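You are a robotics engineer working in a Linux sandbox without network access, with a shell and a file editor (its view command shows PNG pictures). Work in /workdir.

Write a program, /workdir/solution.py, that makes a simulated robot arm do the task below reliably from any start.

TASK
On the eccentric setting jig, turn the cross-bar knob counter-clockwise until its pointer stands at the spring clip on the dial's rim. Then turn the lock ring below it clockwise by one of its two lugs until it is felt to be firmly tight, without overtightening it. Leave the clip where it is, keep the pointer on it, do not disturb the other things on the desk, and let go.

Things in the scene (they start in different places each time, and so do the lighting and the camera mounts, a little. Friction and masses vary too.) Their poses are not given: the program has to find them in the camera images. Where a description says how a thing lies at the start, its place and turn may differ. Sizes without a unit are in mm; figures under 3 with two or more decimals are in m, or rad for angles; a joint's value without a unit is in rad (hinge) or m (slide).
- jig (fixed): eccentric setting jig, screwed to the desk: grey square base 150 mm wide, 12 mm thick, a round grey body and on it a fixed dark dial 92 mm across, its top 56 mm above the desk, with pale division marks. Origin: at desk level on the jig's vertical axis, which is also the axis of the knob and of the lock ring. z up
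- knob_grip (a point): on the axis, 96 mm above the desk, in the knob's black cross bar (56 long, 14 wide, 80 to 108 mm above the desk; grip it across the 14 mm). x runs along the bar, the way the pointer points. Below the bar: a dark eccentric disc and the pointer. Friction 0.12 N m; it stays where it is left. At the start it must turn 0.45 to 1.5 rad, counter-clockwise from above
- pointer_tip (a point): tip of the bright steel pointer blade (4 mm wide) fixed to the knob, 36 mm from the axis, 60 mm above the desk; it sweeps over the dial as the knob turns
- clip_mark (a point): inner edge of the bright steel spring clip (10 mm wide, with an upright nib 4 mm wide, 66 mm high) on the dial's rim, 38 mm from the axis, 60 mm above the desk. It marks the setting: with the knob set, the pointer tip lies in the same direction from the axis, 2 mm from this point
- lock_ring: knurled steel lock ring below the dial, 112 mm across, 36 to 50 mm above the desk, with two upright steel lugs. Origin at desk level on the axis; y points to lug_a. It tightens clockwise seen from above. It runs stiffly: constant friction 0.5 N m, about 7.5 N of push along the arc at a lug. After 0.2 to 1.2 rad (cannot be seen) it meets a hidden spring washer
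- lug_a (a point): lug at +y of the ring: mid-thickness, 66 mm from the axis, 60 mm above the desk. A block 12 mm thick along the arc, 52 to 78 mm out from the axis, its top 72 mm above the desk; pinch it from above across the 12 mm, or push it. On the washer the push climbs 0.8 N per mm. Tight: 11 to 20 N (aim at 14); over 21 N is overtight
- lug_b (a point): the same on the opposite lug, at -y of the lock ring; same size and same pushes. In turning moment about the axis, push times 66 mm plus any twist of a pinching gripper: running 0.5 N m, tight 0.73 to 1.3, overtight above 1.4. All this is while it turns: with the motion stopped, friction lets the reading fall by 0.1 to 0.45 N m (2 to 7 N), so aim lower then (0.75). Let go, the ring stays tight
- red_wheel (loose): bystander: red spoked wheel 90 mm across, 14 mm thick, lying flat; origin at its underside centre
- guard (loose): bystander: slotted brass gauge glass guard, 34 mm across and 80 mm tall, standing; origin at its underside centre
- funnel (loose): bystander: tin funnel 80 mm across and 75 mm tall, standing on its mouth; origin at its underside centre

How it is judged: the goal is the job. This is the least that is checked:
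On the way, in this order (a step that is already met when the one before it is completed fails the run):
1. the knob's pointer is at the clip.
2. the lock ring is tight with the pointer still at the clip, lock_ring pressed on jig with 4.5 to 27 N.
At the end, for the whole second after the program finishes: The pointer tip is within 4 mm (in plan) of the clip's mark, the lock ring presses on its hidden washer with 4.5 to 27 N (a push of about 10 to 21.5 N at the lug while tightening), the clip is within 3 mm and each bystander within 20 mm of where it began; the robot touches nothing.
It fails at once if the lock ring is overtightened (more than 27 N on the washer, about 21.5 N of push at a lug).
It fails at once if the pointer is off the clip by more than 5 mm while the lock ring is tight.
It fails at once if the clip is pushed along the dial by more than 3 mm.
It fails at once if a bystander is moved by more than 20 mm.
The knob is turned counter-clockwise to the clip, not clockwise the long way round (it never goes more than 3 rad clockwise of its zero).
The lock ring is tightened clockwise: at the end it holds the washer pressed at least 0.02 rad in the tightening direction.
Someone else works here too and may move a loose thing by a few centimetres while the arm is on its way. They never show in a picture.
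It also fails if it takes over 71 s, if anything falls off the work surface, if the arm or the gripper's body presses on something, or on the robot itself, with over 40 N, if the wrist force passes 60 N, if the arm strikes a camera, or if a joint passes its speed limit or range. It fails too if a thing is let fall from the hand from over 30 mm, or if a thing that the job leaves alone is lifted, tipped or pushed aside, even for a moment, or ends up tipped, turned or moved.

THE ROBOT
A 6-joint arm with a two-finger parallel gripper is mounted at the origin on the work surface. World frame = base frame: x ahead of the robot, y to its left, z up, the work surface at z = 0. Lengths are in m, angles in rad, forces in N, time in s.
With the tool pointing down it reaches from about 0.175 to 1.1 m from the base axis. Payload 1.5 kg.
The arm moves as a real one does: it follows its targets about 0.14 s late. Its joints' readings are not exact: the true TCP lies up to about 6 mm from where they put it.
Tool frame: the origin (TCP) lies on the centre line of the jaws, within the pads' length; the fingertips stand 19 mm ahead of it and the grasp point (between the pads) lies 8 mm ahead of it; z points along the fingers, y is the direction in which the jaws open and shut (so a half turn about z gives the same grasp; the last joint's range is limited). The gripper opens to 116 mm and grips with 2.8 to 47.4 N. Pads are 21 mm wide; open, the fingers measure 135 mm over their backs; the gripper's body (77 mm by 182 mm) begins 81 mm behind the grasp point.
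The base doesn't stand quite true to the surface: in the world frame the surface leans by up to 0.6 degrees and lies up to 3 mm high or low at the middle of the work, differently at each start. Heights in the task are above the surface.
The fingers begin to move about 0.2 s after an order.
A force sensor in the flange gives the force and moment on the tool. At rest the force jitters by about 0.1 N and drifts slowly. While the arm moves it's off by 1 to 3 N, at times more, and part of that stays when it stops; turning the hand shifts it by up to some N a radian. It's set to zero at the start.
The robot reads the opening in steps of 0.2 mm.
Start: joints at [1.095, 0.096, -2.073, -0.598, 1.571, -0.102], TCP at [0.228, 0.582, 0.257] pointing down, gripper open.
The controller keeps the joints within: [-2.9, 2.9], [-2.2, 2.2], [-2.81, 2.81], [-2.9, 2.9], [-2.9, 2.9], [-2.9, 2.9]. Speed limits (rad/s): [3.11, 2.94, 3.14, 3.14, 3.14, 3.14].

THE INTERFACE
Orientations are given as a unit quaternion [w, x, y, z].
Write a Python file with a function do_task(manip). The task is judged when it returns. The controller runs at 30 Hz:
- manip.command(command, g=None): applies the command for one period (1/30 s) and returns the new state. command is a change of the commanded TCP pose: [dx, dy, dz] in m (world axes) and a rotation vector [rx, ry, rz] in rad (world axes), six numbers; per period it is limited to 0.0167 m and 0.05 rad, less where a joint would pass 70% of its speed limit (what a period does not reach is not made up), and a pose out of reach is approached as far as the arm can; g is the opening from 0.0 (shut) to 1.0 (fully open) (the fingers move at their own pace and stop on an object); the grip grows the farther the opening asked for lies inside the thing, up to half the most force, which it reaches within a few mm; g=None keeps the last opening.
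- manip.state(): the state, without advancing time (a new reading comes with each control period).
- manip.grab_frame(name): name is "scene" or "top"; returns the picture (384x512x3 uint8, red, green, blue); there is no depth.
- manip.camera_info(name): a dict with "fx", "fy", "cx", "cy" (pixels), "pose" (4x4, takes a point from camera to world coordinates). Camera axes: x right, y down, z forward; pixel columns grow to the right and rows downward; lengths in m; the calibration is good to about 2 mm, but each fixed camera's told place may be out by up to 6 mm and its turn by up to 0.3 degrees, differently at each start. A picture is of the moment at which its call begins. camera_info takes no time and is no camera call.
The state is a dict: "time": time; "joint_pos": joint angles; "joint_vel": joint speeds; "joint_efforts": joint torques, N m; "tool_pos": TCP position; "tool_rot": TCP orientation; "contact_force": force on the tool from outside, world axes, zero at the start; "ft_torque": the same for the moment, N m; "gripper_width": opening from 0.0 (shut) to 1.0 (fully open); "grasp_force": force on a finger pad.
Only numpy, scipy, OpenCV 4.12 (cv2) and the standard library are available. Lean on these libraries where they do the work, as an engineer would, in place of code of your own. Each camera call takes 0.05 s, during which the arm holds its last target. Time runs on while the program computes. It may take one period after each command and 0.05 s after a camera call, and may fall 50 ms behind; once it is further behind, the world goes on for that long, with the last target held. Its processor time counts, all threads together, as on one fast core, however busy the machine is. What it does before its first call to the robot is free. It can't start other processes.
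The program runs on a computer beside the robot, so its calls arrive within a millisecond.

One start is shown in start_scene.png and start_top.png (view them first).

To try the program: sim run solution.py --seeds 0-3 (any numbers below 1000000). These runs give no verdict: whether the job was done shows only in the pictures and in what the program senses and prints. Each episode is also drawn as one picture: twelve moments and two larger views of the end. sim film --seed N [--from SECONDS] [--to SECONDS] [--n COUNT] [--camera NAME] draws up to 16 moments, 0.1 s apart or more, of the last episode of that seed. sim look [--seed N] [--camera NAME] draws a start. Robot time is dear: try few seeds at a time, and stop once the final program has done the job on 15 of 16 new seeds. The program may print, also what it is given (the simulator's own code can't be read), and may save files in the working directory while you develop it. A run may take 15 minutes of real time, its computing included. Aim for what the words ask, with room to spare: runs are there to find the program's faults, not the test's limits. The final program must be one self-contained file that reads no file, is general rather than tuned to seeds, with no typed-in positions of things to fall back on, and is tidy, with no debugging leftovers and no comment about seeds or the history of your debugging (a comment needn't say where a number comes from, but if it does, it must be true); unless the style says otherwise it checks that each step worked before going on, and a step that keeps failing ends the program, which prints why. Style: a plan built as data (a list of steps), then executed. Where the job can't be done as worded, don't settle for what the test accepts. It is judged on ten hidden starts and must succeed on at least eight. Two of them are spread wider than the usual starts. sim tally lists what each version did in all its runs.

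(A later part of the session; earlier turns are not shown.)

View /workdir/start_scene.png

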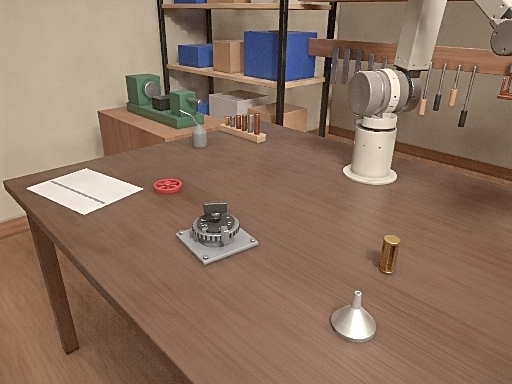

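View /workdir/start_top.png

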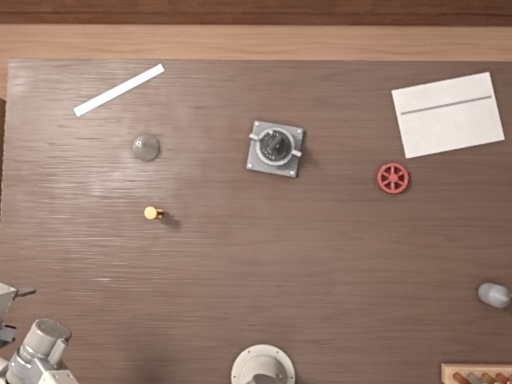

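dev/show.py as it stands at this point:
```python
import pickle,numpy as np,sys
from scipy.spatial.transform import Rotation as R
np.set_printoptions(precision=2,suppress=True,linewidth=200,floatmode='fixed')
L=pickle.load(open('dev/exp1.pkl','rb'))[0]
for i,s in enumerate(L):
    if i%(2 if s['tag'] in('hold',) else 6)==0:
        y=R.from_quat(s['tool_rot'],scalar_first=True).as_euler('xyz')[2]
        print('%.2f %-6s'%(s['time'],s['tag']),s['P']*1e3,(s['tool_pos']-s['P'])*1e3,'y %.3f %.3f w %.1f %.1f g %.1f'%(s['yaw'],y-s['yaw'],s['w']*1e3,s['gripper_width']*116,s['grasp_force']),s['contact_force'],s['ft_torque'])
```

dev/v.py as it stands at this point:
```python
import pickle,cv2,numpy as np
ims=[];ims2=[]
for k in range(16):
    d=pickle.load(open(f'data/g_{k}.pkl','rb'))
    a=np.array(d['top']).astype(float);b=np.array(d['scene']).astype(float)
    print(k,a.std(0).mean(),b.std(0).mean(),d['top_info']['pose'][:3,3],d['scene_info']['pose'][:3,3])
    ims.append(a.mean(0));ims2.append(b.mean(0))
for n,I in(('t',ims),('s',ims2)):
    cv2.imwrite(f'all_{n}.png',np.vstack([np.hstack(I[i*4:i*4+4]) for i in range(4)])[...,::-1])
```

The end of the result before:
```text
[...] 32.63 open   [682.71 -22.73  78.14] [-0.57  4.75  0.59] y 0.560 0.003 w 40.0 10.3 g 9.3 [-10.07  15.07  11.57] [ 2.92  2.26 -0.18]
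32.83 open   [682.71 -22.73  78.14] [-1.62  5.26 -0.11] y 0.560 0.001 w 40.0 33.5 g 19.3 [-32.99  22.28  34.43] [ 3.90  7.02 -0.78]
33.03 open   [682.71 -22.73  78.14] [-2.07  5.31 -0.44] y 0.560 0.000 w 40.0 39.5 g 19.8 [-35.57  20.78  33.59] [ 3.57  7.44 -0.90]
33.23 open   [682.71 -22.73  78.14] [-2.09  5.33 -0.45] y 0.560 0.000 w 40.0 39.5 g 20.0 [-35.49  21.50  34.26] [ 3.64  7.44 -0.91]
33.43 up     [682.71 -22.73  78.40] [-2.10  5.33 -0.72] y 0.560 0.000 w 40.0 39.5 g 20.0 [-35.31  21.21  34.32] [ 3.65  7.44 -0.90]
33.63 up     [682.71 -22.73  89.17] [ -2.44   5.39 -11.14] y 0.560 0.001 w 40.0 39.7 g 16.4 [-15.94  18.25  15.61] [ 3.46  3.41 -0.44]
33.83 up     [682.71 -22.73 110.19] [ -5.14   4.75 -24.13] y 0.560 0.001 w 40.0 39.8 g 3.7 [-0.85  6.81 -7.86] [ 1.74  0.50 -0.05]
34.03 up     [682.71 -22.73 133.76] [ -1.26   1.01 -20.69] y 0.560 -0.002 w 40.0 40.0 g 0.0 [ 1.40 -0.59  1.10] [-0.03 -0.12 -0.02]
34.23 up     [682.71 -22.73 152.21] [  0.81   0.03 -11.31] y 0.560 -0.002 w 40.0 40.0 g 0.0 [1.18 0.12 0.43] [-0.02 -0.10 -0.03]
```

```bash
cd /workdir; cat > solution.py <<'E'
"""Set the jig's knob to the spring clip, then tighten the lock ring by feel.

The cameras give the jig's place and the directions of the clip, the cross bar and the lugs.
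Touching and turning the knob then gives the jig's height and axis as the arm reads them.
Lengths are in m; angles are in rad, counter-clockwise from the world's x axis.
"""
from dataclasses import dataclass
from typing import Callable

import cv2
import numpy as np
from scipy import ndimage, optimize
from scipy.spatial.transform import Rotation

# The jig.
DIAL_RADIUS, DIAL_TOP, RING_TOP = 0.046, 0.056, 0.050
BAR_HALF_LENGTH, BAR_WIDTH, BAR_TOP = 0.028, 0.014, 0.108
LUG_INNER, LUG_OUTER, LUG_WIDTH, LUG_TOP = 0.056, 0.078, 0.012, 0.072  # the part outside the ring
CLIP_WIDTH, CLIP_TOP = 0.010, 0.060
KNOB_TURN_RANGE = (0.45, 1.5)
RING_FREE_TURN = 1.2
TIGHT_RANGE = (0.73, 1.3)  # N m

# The robot.
DT = 1 / 30
FULL_OPENING, PAD_WIDTH, FINGERTIP = 0.116, 0.021, 0.019
YIELD_RATE = np.array([0.0006, 0.0006, 0.0003])  # m/s of giving way per N
FORCE_LIMIT = 35.0

# The method.
HOVER_HEIGHT = 0.145  # heights are those of the fingertips above the desk
KNOB_GRIP_HEIGHT, LUG_PUSH_HEIGHT = 0.087, 0.057
KNOB_OPENING, LUG_OPENING, PROBE_OPENING = 0.052, 0.036, 0.006
KNOB_APPROACH_LAG = 0.12  # jaws start clockwise of the bar, so that turning seats it flat
SQUARE_TOLERANCE = 0.035
PUSH_RADIUS = 0.068
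KNOB_SPEED, RING_SPEED = 0.4, 0.15  # rad/s
CONTACT_MOMENT = 0.25  # N m: the pad has met the lug
WASHER_RISE = 0.40  # N m above the running moment: tight
MOMENT_CAP = 1.2  # N m: never push harder
LAST_RETRY_TIME = 50.0
TRIES = 3


class StepFailed(Exception):
    """A step's own check showed that it did not work."""


def require(condition, reason):
    if not condition:
        raise StepFailed(reason)


def wrap(angle, period=2 * np.pi):
    return (angle + period / 2) % period - period / 2


def turned(angle, along, across=0.0):
    """The plane vector (along, across) turned by angle; x and y are on the first axis."""
    c, s = np.cos(angle), np.sin(angle)
    return np.array([along * c - across * s, along * s + across * c])


def direction(vector):
    return np.arctan2(vector[1], vector[0])


# ---------------------------------------------------------------- seeing

class View:
    """One camera's picture, sampled at points given relative to the jig's axis.

    Each view has its own axis, which absorbs that camera's calibration error.
    """

    def __init__(self, manip, name):
        self.image = np.mean([manip.grab_frame(name) for _ in range(3)], axis=0, dtype=np.float32)
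        self.info = manip.camera_info(name)
        self.eye = self.info["pose"][:3, 3]
        self.axis = np.zeros(2)

    def pixel(self, angle, along, across, height):
        x, y = turned(angle, along, across)
        points = np.stack(np.broadcast_arrays(self.axis[0] + x, self.axis[1] + y, height), axis=-1)
        seen = (points - self.eye) @ self.info["pose"][:3, :3]
        focal, centre = (self.info["fx"], self.info["fy"]), (self.info["cx"], self.info["cy"])
        return seen[..., :2] / seen[..., 2:] * focal + centre

    def colour(self, pixels):
        """Interpolated colours at a (lines, samples, 2) array of pixels."""
        return cv2.remap(self.image, pixels.astype(np.float32), None, cv2.INTER_LINEAR,
                         borderMode=cv2.BORDER_REPLICATE)

    @staticmethod
    def normals(lines):
        """Unit normals of lines of pixels; outward where a line runs counter-clockwise."""
        tangents = np.gradient(lines, axis=1)
        lengths = np.linalg.norm(tangents, axis=-1, keepdims=True)
        return tangents[..., ::-1] * (-1, 1) / (lengths + 1e-9)

    def contrast(self, lines):
        """Log colour ratio across lines of pixels."""
        side = 0.8 * self.normals(lines)
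        return np.log((self.colour(lines + side) + 10) / (self.colour(lines - side) + 10))

    def dial_outline(self):
        """The dark dial's outline: its foot on the camera's side, its top edge on the far side."""
        near = direction(self.eye[:2] - self.axis) + np.linspace(-np.pi / 2, np.pi / 2, 60)
        return self.pixel(np.stack([near, near + np.pi]), DIAL_RADIUS, 0.0,
                          np.array([[RING_TOP], [DIAL_TOP]]))

    def search_dial(self, guess, reach):
        """Put the axis where the dial's outline shows best, within reach of a guess."""
        def score(axis):
            self.axis = axis
            return np.tanh(self.contrast(self.dial_outline()).mean(axis=-1) / 0.6).mean()

        offsets = np.arange(-reach, reach + 1e-6, 0.002)
        self.axis = max((guess + (dx, dy) for dx in offsets for dy in offsets), key=score)

    def fit_dial(self):
        """Refine the axis to a fraction of a pixel; returns the fit's scatter in pixels."""
        reach = np.linspace(-2, 2, 21)
        for _ in range(3):
            outline, axis = self.dial_outline(), self.axis
            normals = self.normals(outline).reshape(-1, 2)
            rays = outline.reshape(-1, 1, 2) + reach[:, None] * normals[:, None]
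            rise = np.maximum(np.diff(self.colour(rays).mean(axis=-1)), 0) ** 3 + 1e-9
            edge = rise @ (reach[1:] + reach[:-1]) / 2 / rise.sum(axis=1)
            columns = []
            for millimetre in 0.001 * np.eye(2):
                self.axis = axis + millimetre
                columns.append(((self.dial_outline() - outline).reshape(-1, 2) * normals).sum(1))
            jacobian = np.column_stack(columns + [np.ones(len(edge))])
            fit = optimize.least_squares(lambda x: jacobian @ x - edge, np.zeros(3),
                                         loss="cauchy", f_scale=0.3)
            self.axis = axis + 0.001 * fit.x[:2]
        return np.median(np.abs(fit.fun))

    def block_score(self, angles, inner, outer, width, top):
        """How well the top and upright edges of a radial block show, for each of its angles."""
        corners = np.array([(inner, -width / 2), (outer, -width / 2),
                            (outer, width / 2), (inner, width / 2)])
        share = np.linspace(0.08, 0.92, 12)
        score = np.zeros(len(angles))
        for start, end in zip(corners, np.roll(corners, -1, axis=0)):
            along, across = (start + share[:, None] * (end - start)).T
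            for lines in (self.pixel(angles[:, None], along, across, top),
                          self.pixel(angles[:, None], *start, top - 0.02 * share)):
                length = np.linalg.norm(lines[:, -1] - lines[:, 0], axis=-1)
                strength = np.linalg.norm(np.median(self.contrast(lines), axis=1), axis=-1)
                score += length * np.tanh(strength / 0.5)
        return score


def find_jig(top):
    """Rough axis from the top view: a dark disc in a paler, colourless plate."""
    cell, half, trim = 0.003, 38, 15
    xs, ys = np.arange(0.1, 1.05, cell), np.arange(-0.6, 0.6, cell)
    plan = top.colour(top.pixel(0.0, xs[:, None], ys[None, :], RING_TOP))
    saturation = np.ptp(plan, axis=2) / (plan.max(axis=2) + 10)
    radius = cell * np.hypot(*np.mgrid[-half:half + 1, -half:half + 1])
    inside = np.s_[trim:-trim, trim:-trim]
    disc = cv2.matchTemplate(plan.mean(axis=2), np.float32(radius > DIAL_RADIUS)[inside],
                             cv2.TM_CCOEFF_NORMED)[inside]
    plate = cv2.matchTemplate(saturation, np.float32(radius > 0.085), cv2.TM_CCOEFF_NORMED)
    score = np.minimum(disc, plate)
    i, j = np.unravel_index(score.argmax(), score.shape)
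    require(score[i, j] > 0.3, "no jig in the top view")
    return np.array([xs[i + half], ys[j + half]])


def find_clip(top):
    """Direction of the bright patch on the dial's rim, outside the division marks."""
    step, middle = 0.005, 0.042
    angles = np.arange(0, 2 * np.pi, step)
    radii = np.linspace(0.039, 0.044, 6)[:, None]
    bright = top.colour(top.pixel(angles[None], radii, 0.0, CLIP_TOP)).mean(axis=(0, 2))
    bright -= ndimage.median_filter(bright, 200, mode="wrap")
    bright = ndimage.uniform_filter1d(bright, int(CLIP_WIDTH / middle / step), mode="wrap")
    bright = ndimage.gaussian_filter1d(bright, 6, mode="wrap")
    clip = angles[bright.argmax()]
    rival = bright[np.abs(wrap(angles - clip)) > 0.35].max()
    require(bright.max() > 1.3 * rival, "the clip does not stand out on the dial")
    return wrap(clip)


def find_bar(top, scene, angles):
    """The one of these directions in which the cross bar shows best."""
    total = np.zeros(len(angles))
    for view, slack in ((top, [(0.0, 0.0)]),
                        (scene, [(0.002 * i, 0.001 * j) for i in range(-2, 3) for j in range(-2, 3)])):
        axis, scores = view.axis, []
        for offset in slack:
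            view.axis = axis + turned(direction(view.eye[:2] - axis), *offset)
            scores.append(view.block_score(angles, -BAR_HALF_LENGTH, BAR_HALF_LENGTH,
                                           BAR_WIDTH, BAR_TOP))
        view.axis = axis
        total += np.max(scores, axis=0)
    return angles[ndimage.gaussian_filter1d(total, 2, mode="nearest").argmax()]


def find_lugs(top, scene):
    """Direction of one lug; the other is opposite."""
    angles = np.arange(0, np.pi, 0.01)
    score = sum(weight * view.block_score(angles + side, LUG_INNER, LUG_OUTER, LUG_WIDTH, LUG_TOP)
                for view, weight in ((top, 2), (scene, 1)) for side in (0, np.pi))
    return angles[score.argmax()]


def take_views(manip):
    top, scene = View(manip, "top"), View(manip, "scene")
    top.axis = find_jig(top)
    require(top.fit_dial() < 0.5, "the dial's outline does not fit a circle")
    scene.search_dial(top.axis, 0.024)
    scene.fit_dial()
    return top, scene


# ---------------------------------------------------------------- moving and feeling

class Arm:
    """The arm with its tool pointing down; pos, yaw and opening are the commanded values."""

    def __init__(self, manip):
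        self.manip = manip
        self.state = manip.state()
        self.pos = np.array(self.state["tool_pos"])
        self.rotation = Rotation.from_quat(self.state["tool_rot"], scalar_first=True)
        self.yaw = direction(self.rotation.apply((1, 0, 0)))
        self.opening = FULL_OPENING
        self.zero = np.zeros(6)

    @property
    def tcp(self):
        return np.array(self.state["tool_pos"])

    @property
    def width(self):
        return self.state["gripper_width"] * FULL_OPENING

    @property
    def measured_yaw(self):
        rotation = Rotation.from_quat(self.state["tool_rot"], scalar_first=True)
        return self.yaw + wrap(direction(rotation.apply((1, 0, 0))) - self.yaw)

    @property
    def wrench(self):
        return np.concatenate([self.state["contact_force"], self.state["ft_torque"]]) - self.zero

    @property
    def force(self):
        return self.wrench[:3]

    def give(self):
        """One period's worth of giving way to the contact force."""
        require(np.linalg.norm(self.force) < FORCE_LIMIT, "the hand is jammed")
        return YIELD_RATE * self.force * DT

    def tick(self, shift=(0.0, 0.0, 0.0), turn=0.0):
        self.pos = self.pos + shift
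        self.yaw += turn
        rotation = Rotation.from_euler("xz", (np.pi, self.yaw))
        change = np.concatenate([shift, (rotation * self.rotation.inv()).as_rotvec()])
        self.state = self.manip.command(change, self.opening / FULL_OPENING)
        self.rotation = rotation

    def wait(self, seconds, yielding=False):
        for _ in range(round(seconds / DT)):
            self.tick(self.give() if yielding else np.zeros(3))

    def tare(self):
        """Let the arm settle and zero the force sensor; returns how far the zero had drifted."""
        self.wait(0.3)
        readings = []
        for _ in range(8):
            self.tick()
            readings.append(self.wrench)
        drift = np.mean(readings, axis=0)
        self.zero = self.zero + drift
        return drift

    def move(self, xy=None, z=None, yaw=None, speed=0.25):
        """A smooth straight move through free space."""
        goal = np.append(self.pos[:2] if xy is None else xy, self.pos[2] if z is None else z)
        shift, turn = goal - self.pos, 0.0 if yaw is None else yaw - self.yaw
        seconds = 0.4 + max(np.linalg.norm(shift) / speed, abs(turn) / 0.9)
        share = np.linspace(0, 1, round(seconds / DT) + 1)
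        for part in np.diff(share ** 2 * (3 - 2 * share)):
            self.tick(part * shift, part * turn)

    def descend(self, z, speed, threshold):
        """Go down to z; if something is met, back off and return the height of the contact."""
        while self.pos[2] > z + 1e-6:
            self.tick((0.0, 0.0, max(-speed * DT, z - self.pos[2])))
            if self.force[2] > threshold:
                contact = self.tcp[2]
                self.tick((0.0, 0.0, contact + 0.005 - self.pos[2]))
                self.wait(0.3)
                return contact
        return None

    def set_opening(self, opening):
        self.opening = opening
        for _ in range(round(1.5 / DT)):
            self.tick()
            if abs(self.width - opening) < 0.002:
                return
        raise StepFailed("the jaws did not reach their opening")


# ---------------------------------------------------------------- the steps

class Job:
    """What is known about the jig, and the steps that work on it."""

    def __init__(self, manip):
        self.manip, self.arm = manip, Arm(manip)
        self.axis = self.clip = self.bar = self.lugs = None
        self.desk = 0.0  # the desk's height under the jig, as the arm reads it
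        self.hand_offset = 0.0  # whole half turns between the hand's yaw and the thing's angle
        self.lug = None  # angle of the lug that is being pushed

    def level(self, height):
        """TCP height that puts the fingertips this high above the desk."""
        return self.desk + height + FINGERTIP

    def choose_half_turn(self, angle):
        """Of the equal grasps, take the one that keeps the last joint nearest its middle."""
        self.hand_offset = np.pi * round((direction(self.axis) - angle) / np.pi)

    def lower_around(self, xy, yaw, opening, top, height, thing):
        """Bring the open jaws down on both sides of a thing."""
        arm = self.arm
        arm.set_opening(opening)
        arm.move(xy, self.level(top + 0.006), yaw, speed=0.1)
        arm.tare()
        require(arm.descend(self.level(height), 0.015, 5.0) is None, f"a finger landed on the {thing}")
        arm.tare()

    def survey(self):
        top, scene = take_views(self.manip)
        self.axis, self.clip = top.axis, find_clip(top)
        least, most = KNOB_TURN_RANGE
        self.bar = find_bar(top, scene, self.clip - np.arange(least - 0.15, most + 0.15, 0.03))
        print(f"jig at {self.axis.round(3)}, clip at {self.clip:.3f}, bar at {self.bar:.2f}")

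    def feel_height(self):
        arm = self.arm
        self.choose_half_turn((self.bar + self.clip) / 2)
        arm.opening = PROBE_OPENING
        arm.move(self.axis, self.level(HOVER_HEIGHT), self.bar - KNOB_APPROACH_LAG + self.hand_offset)
        arm.move(z=self.level(BAR_TOP + 0.013))
        arm.tare()
        contact = arm.descend(self.level(BAR_TOP - 0.014), 0.007, 2.5)
        require(contact is not None, "the top of the bar was not felt")
        self.desk = contact - BAR_TOP - FINGERTIP

    def grip_knob(self):
        """Close slowly, letting the first finger to touch centre the hand on the bar."""
        arm = self.arm
        self.lower_around(self.axis, self.bar - KNOB_APPROACH_LAG + self.hand_offset,
                          KNOB_OPENING, BAR_TOP, KNOB_GRIP_HEIGHT, "bar")
        for _ in range(round(9.0 / DT)):
            ease = np.clip(1 - np.linalg.norm(arm.force[:2]) / 9.0, 0.1, 1.0)
            arm.opening -= 0.018 * ease * DT
            arm.tick(arm.give())
            if arm.opening < BAR_WIDTH - 0.006:
                break
        arm.wait(0.4, yielding=True)
        require(arm.state["grasp_force"] > 8.0 and 0.011 < arm.width < 0.026,
                f"no grip on the bar (jaws at {1000 * arm.width:.1f} mm)")

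    def skew(self):
        """Angle between the bar and the pads, from how far the bar holds the jaws open."""
        return max(self.arm.width - BAR_WIDTH, 0.0) / PAD_WIDTH

    def twist(self, angle):
        """Turn the gripping hand; returns its (angle, x, y) wherever the bar sat square in it."""
        arm, track = self.arm, []
        turn = angle + self.hand_offset - arm.yaw
        count = int(abs(turn) / KNOB_SPEED / DT) + 1
        for part in [turn / count] * count + [0.0] * round(0.7 / DT):
            arm.tick(arm.give(), part)
            if self.skew() < SQUARE_TOLERANCE:
                track.append((arm.measured_yaw, *arm.tcp[:2]))
        return track

    def turn_knob(self):
        track = self.twist(self.clip)
        if self.skew() > SQUARE_TOLERANCE:
            # The bar trails the pads: turning back seats it flat.
            track += self.twist(self.clip - self.skew() - 0.1) + self.twist(self.clip)
        self.bar = self.arm.measured_yaw - self.hand_offset - self.skew()
        require(abs(self.bar - self.clip) < SQUARE_TOLERANCE + 0.01 and len(track) > 0
                and self.arm.state["grasp_force"] > 8.0, "the bar did not follow the hand")
        # The jaws' mid-plane passes through the axis at every angle of the turn.
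        track = np.array(track)
        across = turned(track[:, 0], 0.0, 1.0).T
        misses = ((track[:, 1:] - self.axis) * across).sum(axis=1)
        normal_matrix = across.T @ across / len(track) + 0.002 * np.eye(2)
        self.axis = self.axis + np.linalg.solve(normal_matrix, across.T @ misses / len(track))
        print(f"knob at {self.bar:.3f}, jaws at {1000 * self.arm.width:.1f} mm, axis {self.axis.round(4)}")

    def release_knob(self):
        self.arm.set_opening(LUG_OPENING)
        self.arm.move(z=self.level(HOVER_HEIGHT), speed=0.1)

    def check_setting(self):
        """Swing out of both cameras' way, check the knob and find the lugs."""
        arm = self.arm
        arm.move(turned(-0.22 / np.linalg.norm(self.axis), *self.axis), self.level(HOVER_HEIGHT))
        arm.wait(0.2)
        top, scene = take_views(self.manip)
        self.lugs = find_lugs(top, scene)
        seen = find_bar(top, scene, self.clip + np.arange(-np.pi / 2, np.pi / 2, 0.03))
        print(f"bar seen {seen - self.clip:+.2f} from the clip, lugs at {self.lugs:.2f}")
        if abs(seen - self.clip) > 0.35:
            self.bar = seen
            arm.move(self.axis)
            raise StepFailed("the bar does not point at the clip")

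    def straddle_lug(self):
        """Take the lug whose path stays farther from the clip."""
        self.lug = max((self.lugs, self.lugs + np.pi),
                       key=lambda lug: abs(wrap(lug - RING_FREE_TURN / 2 - self.clip)))
        self.choose_half_turn(self.lug - RING_FREE_TURN / 2)
        xy, yaw = self.axis + turned(self.lug, PUSH_RADIUS), self.lug + self.hand_offset
        self.arm.move(xy, self.level(HOVER_HEIGHT), yaw)
        self.lower_around(xy, yaw, LUG_OPENING, LUG_TOP, LUG_PUSH_HEIGHT, "lug")

    def moment(self, wrench, tcp):
        """The clockwise moment that the hand puts on the ring, about the jig's axis."""
        lever = tcp[:2] - self.axis
        return lever[0] * wrench[1] - lever[1] * wrench[0] + wrench[5]

    def meet_lug(self):
        """Slide sideways until the trailing pad bears on the lug."""
        arm, speed = self.arm, 0.008
        shift = np.append(turned(self.lug, 0.0, -speed * DT), 0.0)
        for _ in range(round((LUG_OPENING - LUG_WIDTH + 0.004) / speed / DT)):
            arm.tick(shift)
            if self.moment(arm.wrench, arm.tcp) > CONTACT_MOMENT:
                return
        raise StepFailed("the lug was not felt")

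    def tighten(self):
        """Push the lug round until the moment has climbed well above its running level.

        The running level is taken from a little way back, so the sensor's drift drops out.
        """
        arm, step = self.arm, -RING_SPEED * DT
        start = direction(arm.tcp[:2] - self.axis)
        turns, moments, running = [], [], None
        for _ in range(round((RING_FREE_TURN + 0.45) / RING_SPEED / DT)):
            lever, give = arm.pos[:2] - self.axis, arm.give()
            outward = turned(self.lug, 1.0)
            shift = turned(step, *lever) - lever + outward * (outward @ give[:2])
            arm.tick(np.append(shift, give[2]), step)
            self.lug += step
            turns.append(wrap(start - direction(arm.tcp[:2] - self.axis)))
            moments.append(self.moment(arm.wrench, arm.tcp))
            behind = turns[-1] - np.array(turns)
            earlier = (behind > 0.15) & (behind < 0.30) & (np.array(turns) > 0.03)
            if earlier.sum() >= 5:
                running = np.median(np.array(moments)[earlier])
            moment = np.mean(moments[-4:])
            if moment > MOMENT_CAP or (running is not None and moment > running + WASHER_RISE):
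                break
        else:
            raise StepFailed("the washer was not felt")
        for _ in range(5):
            arm.tick()
            moments.append(self.moment(arm.wrench, arm.tcp))
        peak = ndimage.uniform_filter1d(moments[-12:], 3).max()

        # Backing off shows the sensor's true zero at this yaw.
        arm.move(arm.tcp[:2] + turned(self.lug, 0.0, 0.006), speed=0.03)
        peak -= self.moment(arm.tare(), arm.tcp)
        print(f"ring turned {turns[-1]:.2f} rad, tightened to {peak:.2f} N m")
        require(peak > TIGHT_RANGE[0], f"the ring took only {peak:.2f} N m")

    def withdraw(self):
        self.arm.move(z=self.level(HOVER_HEIGHT), speed=0.1)
        self.arm.wait(0.3)

    def let_go(self):
        """After a failure: take the load off, open the jaws if they grip, and rise clear."""
        arm = self.arm
        arm.tick(np.clip(arm.tcp - arm.pos, -0.009, 0.009))
        if arm.width < LUG_OPENING - 0.004 and arm.pos[2] < self.level(BAR_TOP - 0.015):
            arm.opening = LUG_OPENING
        arm.wait(0.6)
        arm.move(z=max(arm.pos[2], self.level(HOVER_HEIGHT)), speed=0.1)


# ---------------------------------------------------------------- the plan

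@dataclass(frozen=True)
class Step:
    name: str
    run: Callable[[Job], None]
    retry_from: str


PLAN = [
    Step("survey", Job.survey, retry_from="survey"),
    Step("feel height", Job.feel_height, retry_from="feel height"),
    Step("grip knob", Job.grip_knob, retry_from="grip knob"),
    Step("turn knob", Job.turn_knob, retry_from="grip knob"),
    Step("release knob", Job.release_knob, retry_from="release knob"),
    Step("check setting", Job.check_setting, retry_from="grip knob"),
    Step("straddle lug", Job.straddle_lug, retry_from="check setting"),
    Step("meet lug", Job.meet_lug, retry_from="check setting"),
    Step("tighten", Job.tighten, retry_from="check setting"),
    Step("withdraw", Job.withdraw, retry_from="withdraw"),
]


def execute(plan, job):
    names = [step.name for step in plan]
    failures = dict.fromkeys(names, 0)
    index = 0
    while index < len(plan):
        step = plan[index]
        try:
            step.run(job)
            index += 1
        except StepFailed as reason:
            print(f"{step.name} failed: {reason}")
            job.let_go()
            failures[step.name] += 1
            if failures[step.name] == TRIES or job.arm.state["time"] > LAST_RETRY_TIME:
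                print(f"giving up at '{step.name}': {reason}")
                return
            index = names.index(step.retry_from)
    print("knob set and ring tight")


def do_task(manip):
    execute(PLAN, Job(manip))
E
cat > dev/tail.py <<'E'

_do=do_task
def do_task(manip):
    import pickle,sys
    class P:
        def __init__(s): s.L=[];s.F=[]
        def state(s): return manip.state()
        def camera_info(s,n): return manip.camera_info(n)
        def grab_frame(s,n):
            f=manip.grab_frame(n);s.F.append((n,f));return f
        def command(s,c,g=None):
            st=manip.command(c,g);f=sys._getframe(1);a=f.f_locals['self']
            while f.f_back.f_code.co_name!='execute' and f.f_back.f_code.co_name!='do_task':f=f.f_back
            s.L.append(dict(st,P=a.pos.copy(),yaw=a.yaw,w=a.opening,tag=f.f_code.co_name,wr=a.wrench,M=job.moment(a.wrench,a.tcp) if job.axis is not None else 0));return st
    p=P();job=Job(p);execute(PLAN,job)
    key='%03d'%(int(manip.camera_info('top')['pose'][0,3]*1e7)%1000)
    print('key',key,'desk',round(job.desk,4))
    pickle.dump((p.L,p.F,{n:manip.camera_info(n) for n in('top','scene')},{k:v for k,v in vars(job).items() if k not in('manip','arm')}),open(f'/workdir/data/r_{key}.pkl','wb'))
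E
cat > dev/off.py <<'E'
import sys,pickle,numpy as np,time;sys.path.insert(0,'.')
from solution import *
class M:
    def __init__(s,d):s.d=d;s.i=0
    def grab_frame(s,n):s.i+=1;return s.d[n][s.i%3]
    def camera_info(s,n):return s.d[n+'_info']
truth=[-1.1,.13,-.52,-1.02,-.35,-.15,-.4,-.9,-.54,-.28,-.9,-.43,-.05,-.05,-1.05,.13]
for k in range(16):
    t=time.process_time();T,S=take_views(M(pickle.load(open(f'data/g_{k}.pkl','rb'))));c=find_clip(T)
    print(k,T.axis.round(4),round(c,3),round(find_bar(T,S,c-np.arange(.3,1.65,.03))-truth[k],2),round(find_lugs(T,S),2),round(time.process_time()-t,2))
E
python3 dev/off.py
```

```text
0 [ 0.6211 -0.0724] 0.09 -0.01 0.55 0.46
1 [0.5601 0.0068] 0.83 -0.02 1.72 0.42
2 [0.4755 0.0523] 0.69 -0.05 1.32 0.44
3 [ 0.6322 -0.0583] 0.51 -0.09 1.0 0.44
4 [0.626  0.1068] 0.565 0.02 1.17 0.43
5 [ 0.4566 -0.0251] 0.5 0.02 1.44 0.44
6 [ 0.583  -0.0771] 0.265 -0.08 1.3 0.44
7 [0.5681 0.0162] -0.078 -0.02 0.73 0.44
8 [0.4805 0.0069] 0.69 0.0 1.49 0.46
9 [ 0.5654 -0.0148] 0.945 -0.03 1.74 0.44
10 [ 0.5155 -0.0543] -0.098 -0.01 0.57 0.45
11 [ 0.5136 -0.119 ] 0.705 -0.24 1.18 0.45
12 [0.6107 0.1314] 0.775 0.02 1.49 0.47
13 [0.606  0.1268] 0.79 0.0 1.37 0.44
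14 [0.5166 0.1069] 0.185 0.04 0.66 0.45
15 [0.6458 0.0789] 1.12 -0.09 1.77 0.46
```

```bash
cd /workdir; cat solution.py dev/tail.py > dev/logged.py; sim run dev/logged.py --seeds 5
cat > dev/show.py <<'E'
import pickle,numpy as np,sys
from scipy.spatial.transform import Rotation as R
np.set_printoptions(precision=1,suppress=True,linewidth=200,floatmode='fixed')
L=pickle.load(open(f'data/r_{sys.argv[1]}.pkl','rb'))[0]
tags=sys.argv[3:]
for i,s in enumerate(L):
    if i%int(sys.argv[2])==0 and (not tags or s['tag'] in tags):
        y=R.from_quat(s['tool_rot'],scalar_first=True).as_euler('xyz')[2]
        print('%.1f %-6s'%(s['time'],s['tag'][:6]),s['tool_pos']*1e3,(s['tool_pos']-s['P'])*1e3,'y %.3f w %.1f %.1f g %.0f'%(y,s['w']*1e3,s['gripper_width']*116,s['grasp_force']),s['wr'][:3],'Tz %.2f M %.2f'%(s['wr'][5],s['M']))
E
k=$(ls -t data | head -1 | sed 's/r_//;s/.pkl//'); python3 dev/show.py $k 6 grip_knob turn_knob release_knob meet_lug tighten withdraw
```

```text
seed 5: ran (38.56 s, 0.49 s of it while the program computed)
  peaks (forces smoothed over 0.04 s; joint_speed as a share of its limit): {'wrist_N': 23.17, 'joint_speed': 0.21}
  printed:
    jig at [ 0.632 -0.058], clip at 0.510, bar at -1.11
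    knob at 0.511, jaws at 13.8 mm, axis [ 0.637  -0.0605]
    bar seen -0.01 from the clip, lugs at 0.99
    ring turned 0.67 rad, tightened to 1.04 N m
    knob set and ring tight
    key 393 desk 0.0032
seed 5 drawn, picture: /workdir/pics/film_18_5.png
1 run
7.2 grip_k [631.4 -58.0 133.7] [-0.8  0.3 -1.5] y -1.231 w 52.0 6.0 g 0 [-0.4 -0.4 -0.4] Tz 0.00 M 0.00
7.3 grip_k [631.3 -58.0 134.7] [-0.9  0.3 -0.5] y -1.231 w 52.0 14.0 g 0 [-0.2 -0.1 -0.2] Tz 0.00 M 0.00
7.5 grip_k [631.3 -58.0 134.9] [-1.0  0.3 -0.2] y -1.231 w 52.0 39.7 g 0 [-0.2 -0.2 -0.6] Tz 0.02 M 0.02
7.8 grip_k [631.2 -58.0 135.0] [-1.0  0.3 -0.3] y -1.231 w 52.0 51.8 g 0 [-0.4 -0.1 -0.8] Tz 0.01 M 0.01
8.0 grip_k [631.2 -58.0 135.2] [-1.1  0.3 -0.7] y -1.231 w 52.0 52.0 g 0 [-0.0 -0.2 -0.7] Tz 0.01 M 0.01
8.2 grip_k [632.4 -58.2 136.8] [0.1 0.1 0.7] y -1.231 w 52.0 52.0 g 0 [-0.1 -0.5 -0.5] Tz 0.02 M 0.02
8.3 grip_k [632.4 -58.2 137.0] [0.2 0.1 0.8] y -1.231 w 52.0 52.0 g 0 [-0.1  0.0 -0.4] Tz 0.02 M 0.02
8.6 grip_k [632.4 -58.2 137.0] [0.2 0.1 0.8] y -1.231 w 52.0 52.0 g 0 [-0.4  0.1 -0.4] Tz 0.03 M 0.03
8.8 grip_k [632.4 -58.2 137.0] [0.2 0.1 2.3] y -1.231 w 52.0 52.0 g 0 [ 0.1 -0.1  0.1] Tz -0.01 M -0.01
8.9 grip_k [632.4 -58.2 137.0] [0.2 0.1 5.3] y -1.231 w 52.0 52.0 g 0 [ 0.0 -0.0  0.1] Tz -0.01 M -0.01
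9.2 grip_k [633.4 -58.4 134.0] [ 1.2 -0.1  5.3] y -1.231 w 52.0 52.0 g 0 [0.0 0.3 0.8] Tz 0.01 M 0.01
9.3 grip_k [634.0 -58.5 130.0] [ 1.7 -0.2  4.4] y -1.231 w 52.0 52.0 g 0 [0.1 0.0 0.7] Tz -0.01 M -0.01
9.6 grip_k [634.6 -58.6 127.3] [ 2.4 -0.3  4.6] y -1.231 w 52.0 52.0 g 0 [ 0.0 -0.3  0.5] Tz -0.03 M -0.03
9.8 grip_k [633.3 -58.3 123.2] [ 1.1 -0.0  3.5] y -1.231 w 52.0 52.0 g 0 [0.7 0.1 0.4] Tz -0.03 M -0.03
9.9 grip_k [632.6 -58.2 119.6] [0.4 0.1 3.0] y -1.231 w 52.0 52.0 g 0 [0.2 0.1 0.4] Tz -0.03 M -0.03
10.2 grip_k [632.6 -57.6 116.5] [0.3 0.7 2.9] y -1.230 w 52.0 52.0 g 0 [ 0.6 -0.1  0.4] Tz -0.02 M -0.02
10.3 grip_k [632.5 -57.6 113.5] [0.3 0.7 2.8] y -1.230 w 52.0 52.0 g 0 [ 0.2 -0.3  0.3] Tz -0.03 M -0.03
10.6 grip_k [632.4 -57.5 110.5] [0.2 0.8 1.4] y -1.230 w 52.0 52.0 g 0 [-0.1  0.2  0.2] Tz -0.01 M -0.01
10.8 grip_k [632.4 -57.5 109.9] [0.2 0.8 0.7] y -1.230 w 52.0 52.0 g 0 [ 0.4 -0.2  0.4] Tz -0.01 M -0.01
10.9 grip_k [632.5 -57.5 109.9] [0.2 0.8 0.7] y -1.230 w 52.0 52.0 g 0 [ 0.2 -0.0  0.4] Tz -0.01 M -0.01
11.2 grip_k [632.4 -57.6 109.9] [0.2 0.8 0.7] y -1.230 w 49.6 52.0 g 0 [ 0.1 -0.1  0.3] Tz -0.00 M -0.00
11.3 grip_k [632.4 -57.6 109.9] [0.2 0.7 0.7] y -1.230 w 46.1 50.3 g 0 [ 0.2  0.0 -0.0] Tz -0.01 M -0.01
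11.6 grip_k [632.4 -57.6 109.9] [0.2 0.7 0.7] y -1.230 w 42.6 46.7 g 0 [-0.0  0.1 -0.1] Tz -0.00 M -0.00
11.8 grip_k [632.5 -57.6 109.9] [0.2 0.7 0.7] y -1.230 w 39.0 43.1 g 0 [-0.1 -0.1  0.2] Tz -0.00 M -0.00
11.9 grip_k [632.4 -57.5 109.9] [0.2 0.8 0.7] y -1.230 w 35.5 39.7 g 0 [-0.1 -0.3 -0.1] Tz -0.01 M -0.01
12.2 grip_k [632.5 -57.6 109.9] [0.2 0.8 0.7] y -1.230 w 32.0 36.1 g 0 [0.3 0.0 0.1] Tz -0.00 M -0.00
12.3 grip_k [632.5 -57.6 109.9] [0.2 0.7 0.7] y -1.230 w 28.4 32.5 g 0 [ 0.0  0.1 -0.1] Tz -0.01 M -0.01
12.6 grip_k [632.4 -57.6 109.9] [0.2 0.8 0.7] y -1.230 w 24.9 29.1 g 0 [-0.1 -0.0 -0.2] Tz 0.01 M 0.01
12.8 grip_k [632.4 -57.5 109.9] [0.2 0.8 0.7] y -1.230 w 21.3 25.5 g 0 [-0.1  0.1  0.1] Tz -0.01 M -0.01
12.9 grip_k [632.8 -57.4 110.1] [0.4 0.8 1.0] y -1.229 w 18.5 22.1 g 5 [ 6.4  1.4 -5.6] Tz 0.05 M 0.04
13.2 grip_k [634.1 -57.0 109.9] [-0.5  0.9  1.6] y -1.229 w 18.1 19.0 g 9 [19.3  4.2 -9.9] Tz 0.13 M 0.12
13.3 grip_k [634.6 -57.2 109.6] [-1.1  0.1  1.1] y -1.229 w 17.6 18.3 g 9 [2.5 6.4 9.2] Tz 0.15 M 0.16
13.6 grip_k [634.7 -57.2 109.6] [-0.9 -0.8  0.5] y -1.230 w 16.8 18.0 g 11 [-0.3  6.7 10.8] Tz 0.12 M 0.13
13.8 grip_k [634.7 -57.0 109.6] [-0.9 -1.1 -0.1] y -1.231 w 14.7 17.4 g 20 [-0.0  2.2  9.2] Tz 0.12 M 0.12
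13.9 grip_k [634.7 -57.0 109.6] [-0.9 -1.3 -0.6] y -1.231 w 11.8 17.4 g 20 [0.1 1.7 8.7] Tz 0.11 M 0.12
14.2 grip_k [634.7 -57.0 109.6] [-0.9 -1.4 -1.1] y -1.232 w 8.7 17.4 g 20 [0.5 1.0 8.7] Tz 0.11 M 0.11
14.3 grip_k [634.8 -57.0 109.6] [-1.0 -1.5 -1.6] y -1.232 w 7.6 17.4 g 20 [0.7 0.4 8.5] Tz 0.12 M 0.12
14.6 grip_k [634.8 -57.0 109.7] [-1.1 -1.5 -2.1] y -1.232 w 7.6 17.4 g 20 [0.8 0.6 8.4] Tz 0.11 M 0.11
14.8 turn_k [634.7 -57.0 109.6] [-1.2 -1.5 -2.6] y -1.222 w 7.6 17.1 g 20 [1.3 0.9 8.5] Tz 0.12 M 0.12
14.9 turn_k [634.9 -57.3 109.7] [-1.5 -1.8 -2.8] y -1.155 w 7.6 15.7 g 21 [ 6.1 -1.7  0.8] Tz 0.09 M 0.08
15.2 turn_k [634.9 -57.3 109.7] [-2.4 -1.5 -2.7] y -1.077 w 7.6 14.4 g 23 [ 5.6 -1.0 -1.6] Tz 0.08 M 0.07
15.3 turn_k [634.8 -57.2 109.7] [-2.8 -1.6 -2.9] y -0.998 w 7.6 14.0 g 24 [-1.0  0.7  4.8] Tz -0.11 M -0.11
15.6 turn_k [634.6 -57.4 109.6] [-2.3 -1.7 -3.5] y -0.918 w 7.6 14.0 g 24 [-9.8 -0.2 14.5] Tz -0.13 M -0.12
15.8 turn_k [634.3 -57.5 109.7] [-1.6 -1.7 -4.1] y -0.838 w 7.6 14.0 g 24 [-2.5 -2.8  2.5] Tz -0.12 M -0.13
15.9 turn_k [634.1 -57.7 109.7] [-1.7 -1.4 -4.1] y -0.758 w 7.6 14.0 g 24 [-2.3 -4.8 -1.2] Tz -0.11 M -0.12
16.1 turn_k [633.9 -57.9 109.7] [-1.5 -1.0 -4.1] y -0.677 w 7.6 14.0 g 24 [-4.1 -6.0 -0.3] Tz -0.11 M -0.12
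16.4 turn_k [633.7 -58.2 109.7] [-1.1 -0.4 -4.0] y -0.597 w 7.6 14.0 g 24 [-5.1 -7.7 -2.2] Tz -0.11 M -0.12
16.6 turn_k [633.5 -58.4 109.7] [-0.6  0.4 -3.8] y -0.515 w 7.6 14.0 g 24 [-6.1 -9.2 -3.8] Tz -0.11 M -0.12
16.8 turn_k [633.3 -58.8 109.7] [-0.5  0.9 -3.5] y -0.435 w 7.6 14.0 g 24 [-1.3 -4.6 -4.6] Tz -0.08 M -0.09
16.9 turn_k [633.2 -59.1 109.7] [-0.4  1.1 -3.3] y -0.354 w 7.6 14.0 g 24 [-2.2 -4.0 -2.4] Tz -0.09 M -0.10
17.1 turn_k [633.1 -59.4 109.7] [-0.3  1.1 -3.2] y -0.275 w 7.6 14.0 g 24 [-1.3 -3.5 -2.2] Tz -0.05 M -0.06
17.4 turn_k [633.0 -59.8 109.7] [-0.2  1.2 -3.1] y -0.195 w 7.6 14.0 g 24 [-1.9 -2.9 -0.9] Tz -0.07 M -0.07
17.6 turn_k [633.0 -60.1 109.7] [-0.2  1.2 -3.1] y -0.115 w 7.6 14.0 g 24 [-0.6 -2.8 -1.4] Tz -0.05 M -0.06
17.8 turn_k [632.9 -60.4 109.7] [-0.1  1.2 -2.9] y -0.035 w 7.6 14.0 g 24 [ 0.3 -2.5 -2.5] Tz -0.05 M -0.05
17.9 turn_k [632.9 -60.7 109.7] [-0.2  1.1 -2.8] y 0.044 w 7.6 14.0 g 24 [ 1.7 -2.9 -3.2] Tz -0.05 M -0.05
18.1 turn_k [632.9 -61.1 109.7] [-0.5  1.1 -2.5] y 0.124 w 7.6 13.8 g 24 [ 3.2 -3.1 -4.6] Tz -0.02 M -0.01
18.4 turn_k [632.9 -61.4 109.7] [-1.1  1.2 -2.1] y 0.203 w 7.6 13.8 g 24 [ 6.4 -2.9 -7.6] Tz -0.04 M -0.02
18.6 turn_k [633.0 -61.7 109.8] [-2.0  1.3 -1.5] y 0.283 w 7.6 13.8 g 24 [  9.8  -4.1 -12.5] Tz -0.03 M -0.00
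18.8 turn_k [633.1 -62.0 109.7] [-3.0  1.5 -0.7] y 0.363 w 7.6 13.8 g 24 [ 6.0 -3.1 -7.6] Tz -0.02 M 0.00
18.9 turn_k [633.3 -62.3 109.7] [-2.8  1.5 -0.9] y 0.443 w 7.6 13.8 g 24 [-0.8 -2.4  3.7] Tz -0.00 M -0.01
19.1 turn_k [633.4 -62.5 109.7] [-3.0  1.5 -1.0] y 0.500 w 7.6 13.8 g 24 [ 2.8 -2.3 -0.0] Tz -0.00 M 0.01
19.4 turn_k [633.4 -62.6 109.7] [-3.0  1.7 -1.1] y 0.510 w 7.6 13.8 g 24 [-1.8 -1.2  3.5] Tz 0.00 M -0.01
19.6 turn_k [633.5 -62.6 109.6] [-2.1  1.6 -1.5] y 0.511 w 7.6 13.8 g 24 [-8.9  1.4  6.8] Tz 0.04 M -0.00
19.8 releas [633.5 -62.6 109.6] [-1.4  1.5 -1.7] y 0.511 w 36.0 13.8 g 24 [-9.0  1.3  7.0] Tz 0.04 M 0.02
19.9 releas [633.7 -62.0 109.6] [-1.2  2.1 -1.7] y 0.512 w 36.0 18.3 g 0 [-0.9  3.8 -0.6] Tz 0.14 M 0.13
20.1 releas [633.5 -62.2 109.5] [-1.4  1.9 -2.1] y 0.512 w 36.0 35.2 g 0 [-1.2  3.6  0.0] Tz 0.14 M 0.13
20.4 releas [633.1 -63.2 111.0] [-1.7  0.9 -8.6] y 0.510 w 36.0 36.1 g 0 [-1.1  3.2 -0.7] Tz 0.14 M 0.12
20.6 releas [634.6 -63.7 124.3] [ -0.2   0.4 -10.6] y 0.510 w 36.0 36.1 g 0 [-0.7  3.9 -0.8] Tz 0.14 M 0.13
20.8 releas [635.2 -63.7 141.8] [  0.3   0.4 -10.0] y 0.510 w 36.0 36.1 g 0 [-1.5  2.0 -0.6] Tz 0.17 M 0.16
20.9 releas [635.3 -63.7 157.8] [ 0.5  0.4 -6.5] y 0.510 w 36.0 36.1 g 0 [-1.1  3.1 -0.2] Tz 0.15 M 0.14
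27.9 meet_l [ 599.8 -116.7   79.8] [1.0 0.1 0.7] y 0.990 w 36.0 36.1 g 0 [-0.1  0.3  0.1] Tz -0.00 M -0.01
28.1 meet_l [ 598.2 -116.2   78.8] [ 0.8 -0.3 -0.4] y 0.990 w 36.0 36.1 g 0 [0.1 0.1 0.2] Tz 0.00 M 0.00
28.3 meet_l [ 596.2 -115.6   77.4] [ 0.1 -0.6 -1.7] y 0.990 w 36.0 36.1 g 0 [ 0.4 -0.1 -0.5] Tz -0.00 M 0.02
28.5 meet_l [ 595.2 -115.3   78.6] [ 0.5 -1.1 -0.5] y 0.989 w 36.0 36.1 g 0 [ 0.2  0.2 -0.4] Tz -0.00 M 0.00
28.7 meet_l [ 594.3 -114.1   79.7] [ 0.9 -0.9  0.6] y 0.989 w 36.0 36.1 g 0 [-0.3  0.1 -0.3] Tz -0.01 M -0.03
28.9 meet_l [ 593.1 -112.7   79.9] [ 1.1 -0.3  0.7] y 0.990 w 36.0 36.1 g 0 [-0.1 -0.3 -0.1] Tz 0.01 M 0.02
29.1 meet_l [ 591.8 -111.7   79.9] [ 1.1 -0.2  0.8] y 0.990 w 36.0 36.1 g 0 [ 0.2 -0.4 -0.7] Tz 0.01 M 0.03
29.3 meet_l [ 590.6 -110.9   80.0] [ 1.2 -0.2  0.8] y 0.990 w 36.0 36.1 g 1 [ 0.3  0.1 -0.3] Tz -0.01 M -0.00
29.5 tighte [ 589.9 -110.3   80.1] [ 1.9 -1.1  1.3] y 0.982 w 36.0 36.1 g 3 [ 6.1 -3.0 -6.4] Tz 0.07 M 0.52
29.7 tighte [ 588.7 -109.1   80.0] [ 2.1 -1.4  1.6] y 0.955 w 36.0 36.1 g 3 [ 5.2 -4.2 -5.3] Tz 0.06 M 0.51
29.9 tighte [ 587.6 -107.8   80.0] [ 2.4 -1.6  1.8] y 0.925 w 36.0 36.1 g 3 [ 5.2 -4.8 -3.9] Tz 0.07 M 0.55
30.1 tighte [ 586.3 -106.4   80.0] [ 2.6 -1.7  2.0] y 0.895 w 36.0 36.1 g 3 [ 5.3 -4.2 -2.8] Tz 0.06 M 0.52
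30.3 tighte [ 585.1 -104.9   80.0] [ 2.7 -1.9  2.1] y 0.865 w 36.0 36.1 g 3 [ 5.1 -4.8 -2.0] Tz 0.04 M 0.52
30.5 tighte [ 583.9 -103.4   80.0] [ 2.8 -2.0  2.2] y 0.834 w 36.0 36.1 g 3 [ 5.0 -5.6 -1.8] Tz 0.03 M 0.55
30.7 tighte [ 582.7 -101.8   80.0] [ 2.8 -2.1  2.3] y 0.804 w 36.0 36.1 g 3 [ 4.7 -5.4 -1.1] Tz 0.03 M 0.51
30.9 tighte [ 581.6 -100.2   80.0] [ 2.9 -2.1  2.4] y 0.774 w 36.0 36.1 g 3 [ 4.7 -6.1 -0.9] Tz 0.02 M 0.55
31.1 tighte [580.4 -98.6  80.0] [ 2.9 -2.2  2.4] y 0.744 w 36.0 36.1 g 3 [ 4.6 -5.6 -0.6] Tz 0.03 M 0.52
31.3 tighte [579.3 -96.8  80.0] [ 2.8 -2.2  2.4] y 0.714 w 36.0 36.1 g 3 [ 4.6 -5.9 -0.2] Tz 0.04 M 0.54
31.5 tighte [578.3 -95.1  79.9] [ 2.8 -2.3  2.5] y 0.684 w 36.0 36.1 g 3 [ 4.8 -5.9 -0.8] Tz 0.03 M 0.54
31.7 tighte [577.3 -93.3  80.0] [ 2.8 -2.4  2.5] y 0.654 w 36.0 36.1 g 3 [ 4.5 -6.3 -0.2] Tz 0.02 M 0.54
31.9 tighte [576.4 -91.5  79.9] [ 2.7 -2.4  2.5] y 0.624 w 36.0 36.1 g 3 [ 4.3 -6.5  0.1] Tz 0.03 M 0.56
32.1 tighte [575.5 -89.7  80.0] [ 2.7 -2.5  2.5] y 0.594 w 36.0 36.1 g 3 [ 3.9 -6.6  0.3] Tz 0.03 M 0.55
32.3 tighte [574.6 -87.8  80.0] [ 2.6 -2.6  2.4] y 0.564 w 36.0 36.1 g 3 [ 4.2 -6.4  0.6] Tz 0.03 M 0.55
32.5 tighte [573.8 -85.9  80.0] [ 2.5 -2.6  2.4] y 0.534 w 36.0 36.1 g 3 [ 3.8 -6.7  1.0] Tz 0.01 M 0.53
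32.7 tighte [573.1 -83.9  80.0] [ 2.4 -2.6  2.4] y 0.504 w 36.0 36.1 g 3 [ 3.5 -6.9  0.8] Tz 0.01 M 0.54
32.9 tighte [572.4 -82.0  80.0] [ 2.3 -2.7  2.4] y 0.474 w 36.0 36.1 g 4 [ 3.7 -7.3  0.1] Tz 0.03 M 0.58
33.1 tighte [571.9 -80.2  80.0] [ 2.2 -2.9  2.4] y 0.444 w 36.0 36.1 g 4 [ 4.3 -7.8 -0.1] Tz 0.02 M 0.62
33.3 tighte [571.5 -78.4  80.0] [ 2.2 -3.2  2.4] y 0.414 w 36.0 36.1 g 4 [ 4.7 -8.8 -0.3] Tz 0.02 M 0.68
33.5 tighte [571.1 -76.6  80.0] [ 2.2 -3.5  2.4] y 0.384 w 36.0 36.1 g 5 [  4.3 -10.0  -0.8] Tz 0.05 M 0.78
33.7 tighte [570.8 -74.8  80.0] [ 2.1 -3.8  2.5] y 0.353 w 36.0 36.1 g 5 [  4.5 -10.9  -0.7] Tz 0.06 M 0.85
33.9 tighte [570.5 -73.1  80.0] [ 2.1 -4.1  2.5] y 0.323 w 36.0 36.1 g 6 [  4.3 -12.0  -0.6] Tz 0.05 M 0.90
34.1 tighte [570.3 -71.3  80.0] [ 2.0 -4.4  2.5] y 0.293 w 36.0 36.1 g 6 [  4.2 -12.5  -0.1] Tz 0.05 M 0.93
34.3 tighte [570.1 -69.7  80.0] [ 1.9 -3.5  2.5] y 0.268 w 36.0 36.1 g 7 [  3.9 -13.7  -0.1] Tz 0.05 M 1.00
34.5 tighte [570.1 -69.5  80.0] [ 1.4 -2.1  2.5] y 0.263 w 36.0 36.1 g 7 [  4.3 -14.0  -0.6] Tz 0.06 M 1.03
34.7 tighte [570.1 -69.5  80.0] [0.1 1.3 2.5] y 0.263 w 36.0 36.1 g 7 [  4.4 -13.9  -0.7] Tz 0.07 M 1.03
34.9 tighte [570.1 -69.7  80.0] [-1.2  4.5  2.5] y 0.267 w 36.0 36.1 g 3 [ 2.4 -9.3  1.6] Tz 0.02 M 0.66
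35.1 tighte [570.0 -70.3  79.8] [-1.7  5.1  2.3] y 0.269 w 36.0 36.1 g 0 [ 1.7 -0.4 -0.3] Tz -0.03 M 0.02
35.3 tighte [571.3 -73.3  79.0] [-0.4  2.1  1.5] y 0.267 w 36.0 36.1 g 0 [ 1.7 -0.5 -0.1] Tz -0.05 M 0.01
35.5 tighte [571.7 -74.6  78.4] [0.0 0.8 0.9] y 0.265 w 36.0 36.1 g 0 [ 1.6 -0.1 -0.2] Tz -0.05 M -0.02
35.7 withdr [571.8 -74.9  78.3] [0.1 0.5 0.1] y 0.265 w 36.0 36.1 g 0 [-0.3  0.1 -0.1] Tz -0.00 M -0.01
35.9 withdr [570.4 -74.6  77.8] [-1.3  0.8 -9.4] y 0.265 w 36.0 36.1 g 0 [-0.1  0.1 -0.4] Tz -0.00 M -0.01
36.1 withdr [571.0 -74.8  91.0] [ -0.7   0.6 -12.9] y 0.265 w 36.0 36.1 g 0 [ 0.4 -0.0 -0.7] Tz -0.00 M 0.00
36.3 withdr [572.0 -75.0 111.3] [  0.3   0.4 -12.7] y 0.265 w 36.0 36.1 g 0 [ 0.1 -0.2 -0.4] Tz 0.01 M 0.02
36.5 withdr [572.0 -75.0 131.9] [  0.4   0.4 -12.0] y 0.265 w 36.0 36.1 g 0 [ 0.3  0.1 -0.4] Tz 0.02 M 0.02
36.7 withdr [572.1 -75.1 150.6] [ 0.5  0.3 -8.9] y 0.265 w 36.0 36.1 g 0 [ 0.1 -0.7 -0.6] Tz 0.01 M 0.05
36.9 withdr [572.2 -75.1 163.7] [ 0.5  0.3 -3.2] y 0.265 w 36.0 36.1 g 0 [-0.4 -0.5 -0.4] Tz 0.03 M 0.05
37.1 withdr [572.0 -75.0 167.8] [0.3 0.4 0.6] y 0.265 w 36.0 36.1 g 0 [ 0.2 -0.2 -0.6] Tz 0.00 M 0.02
```

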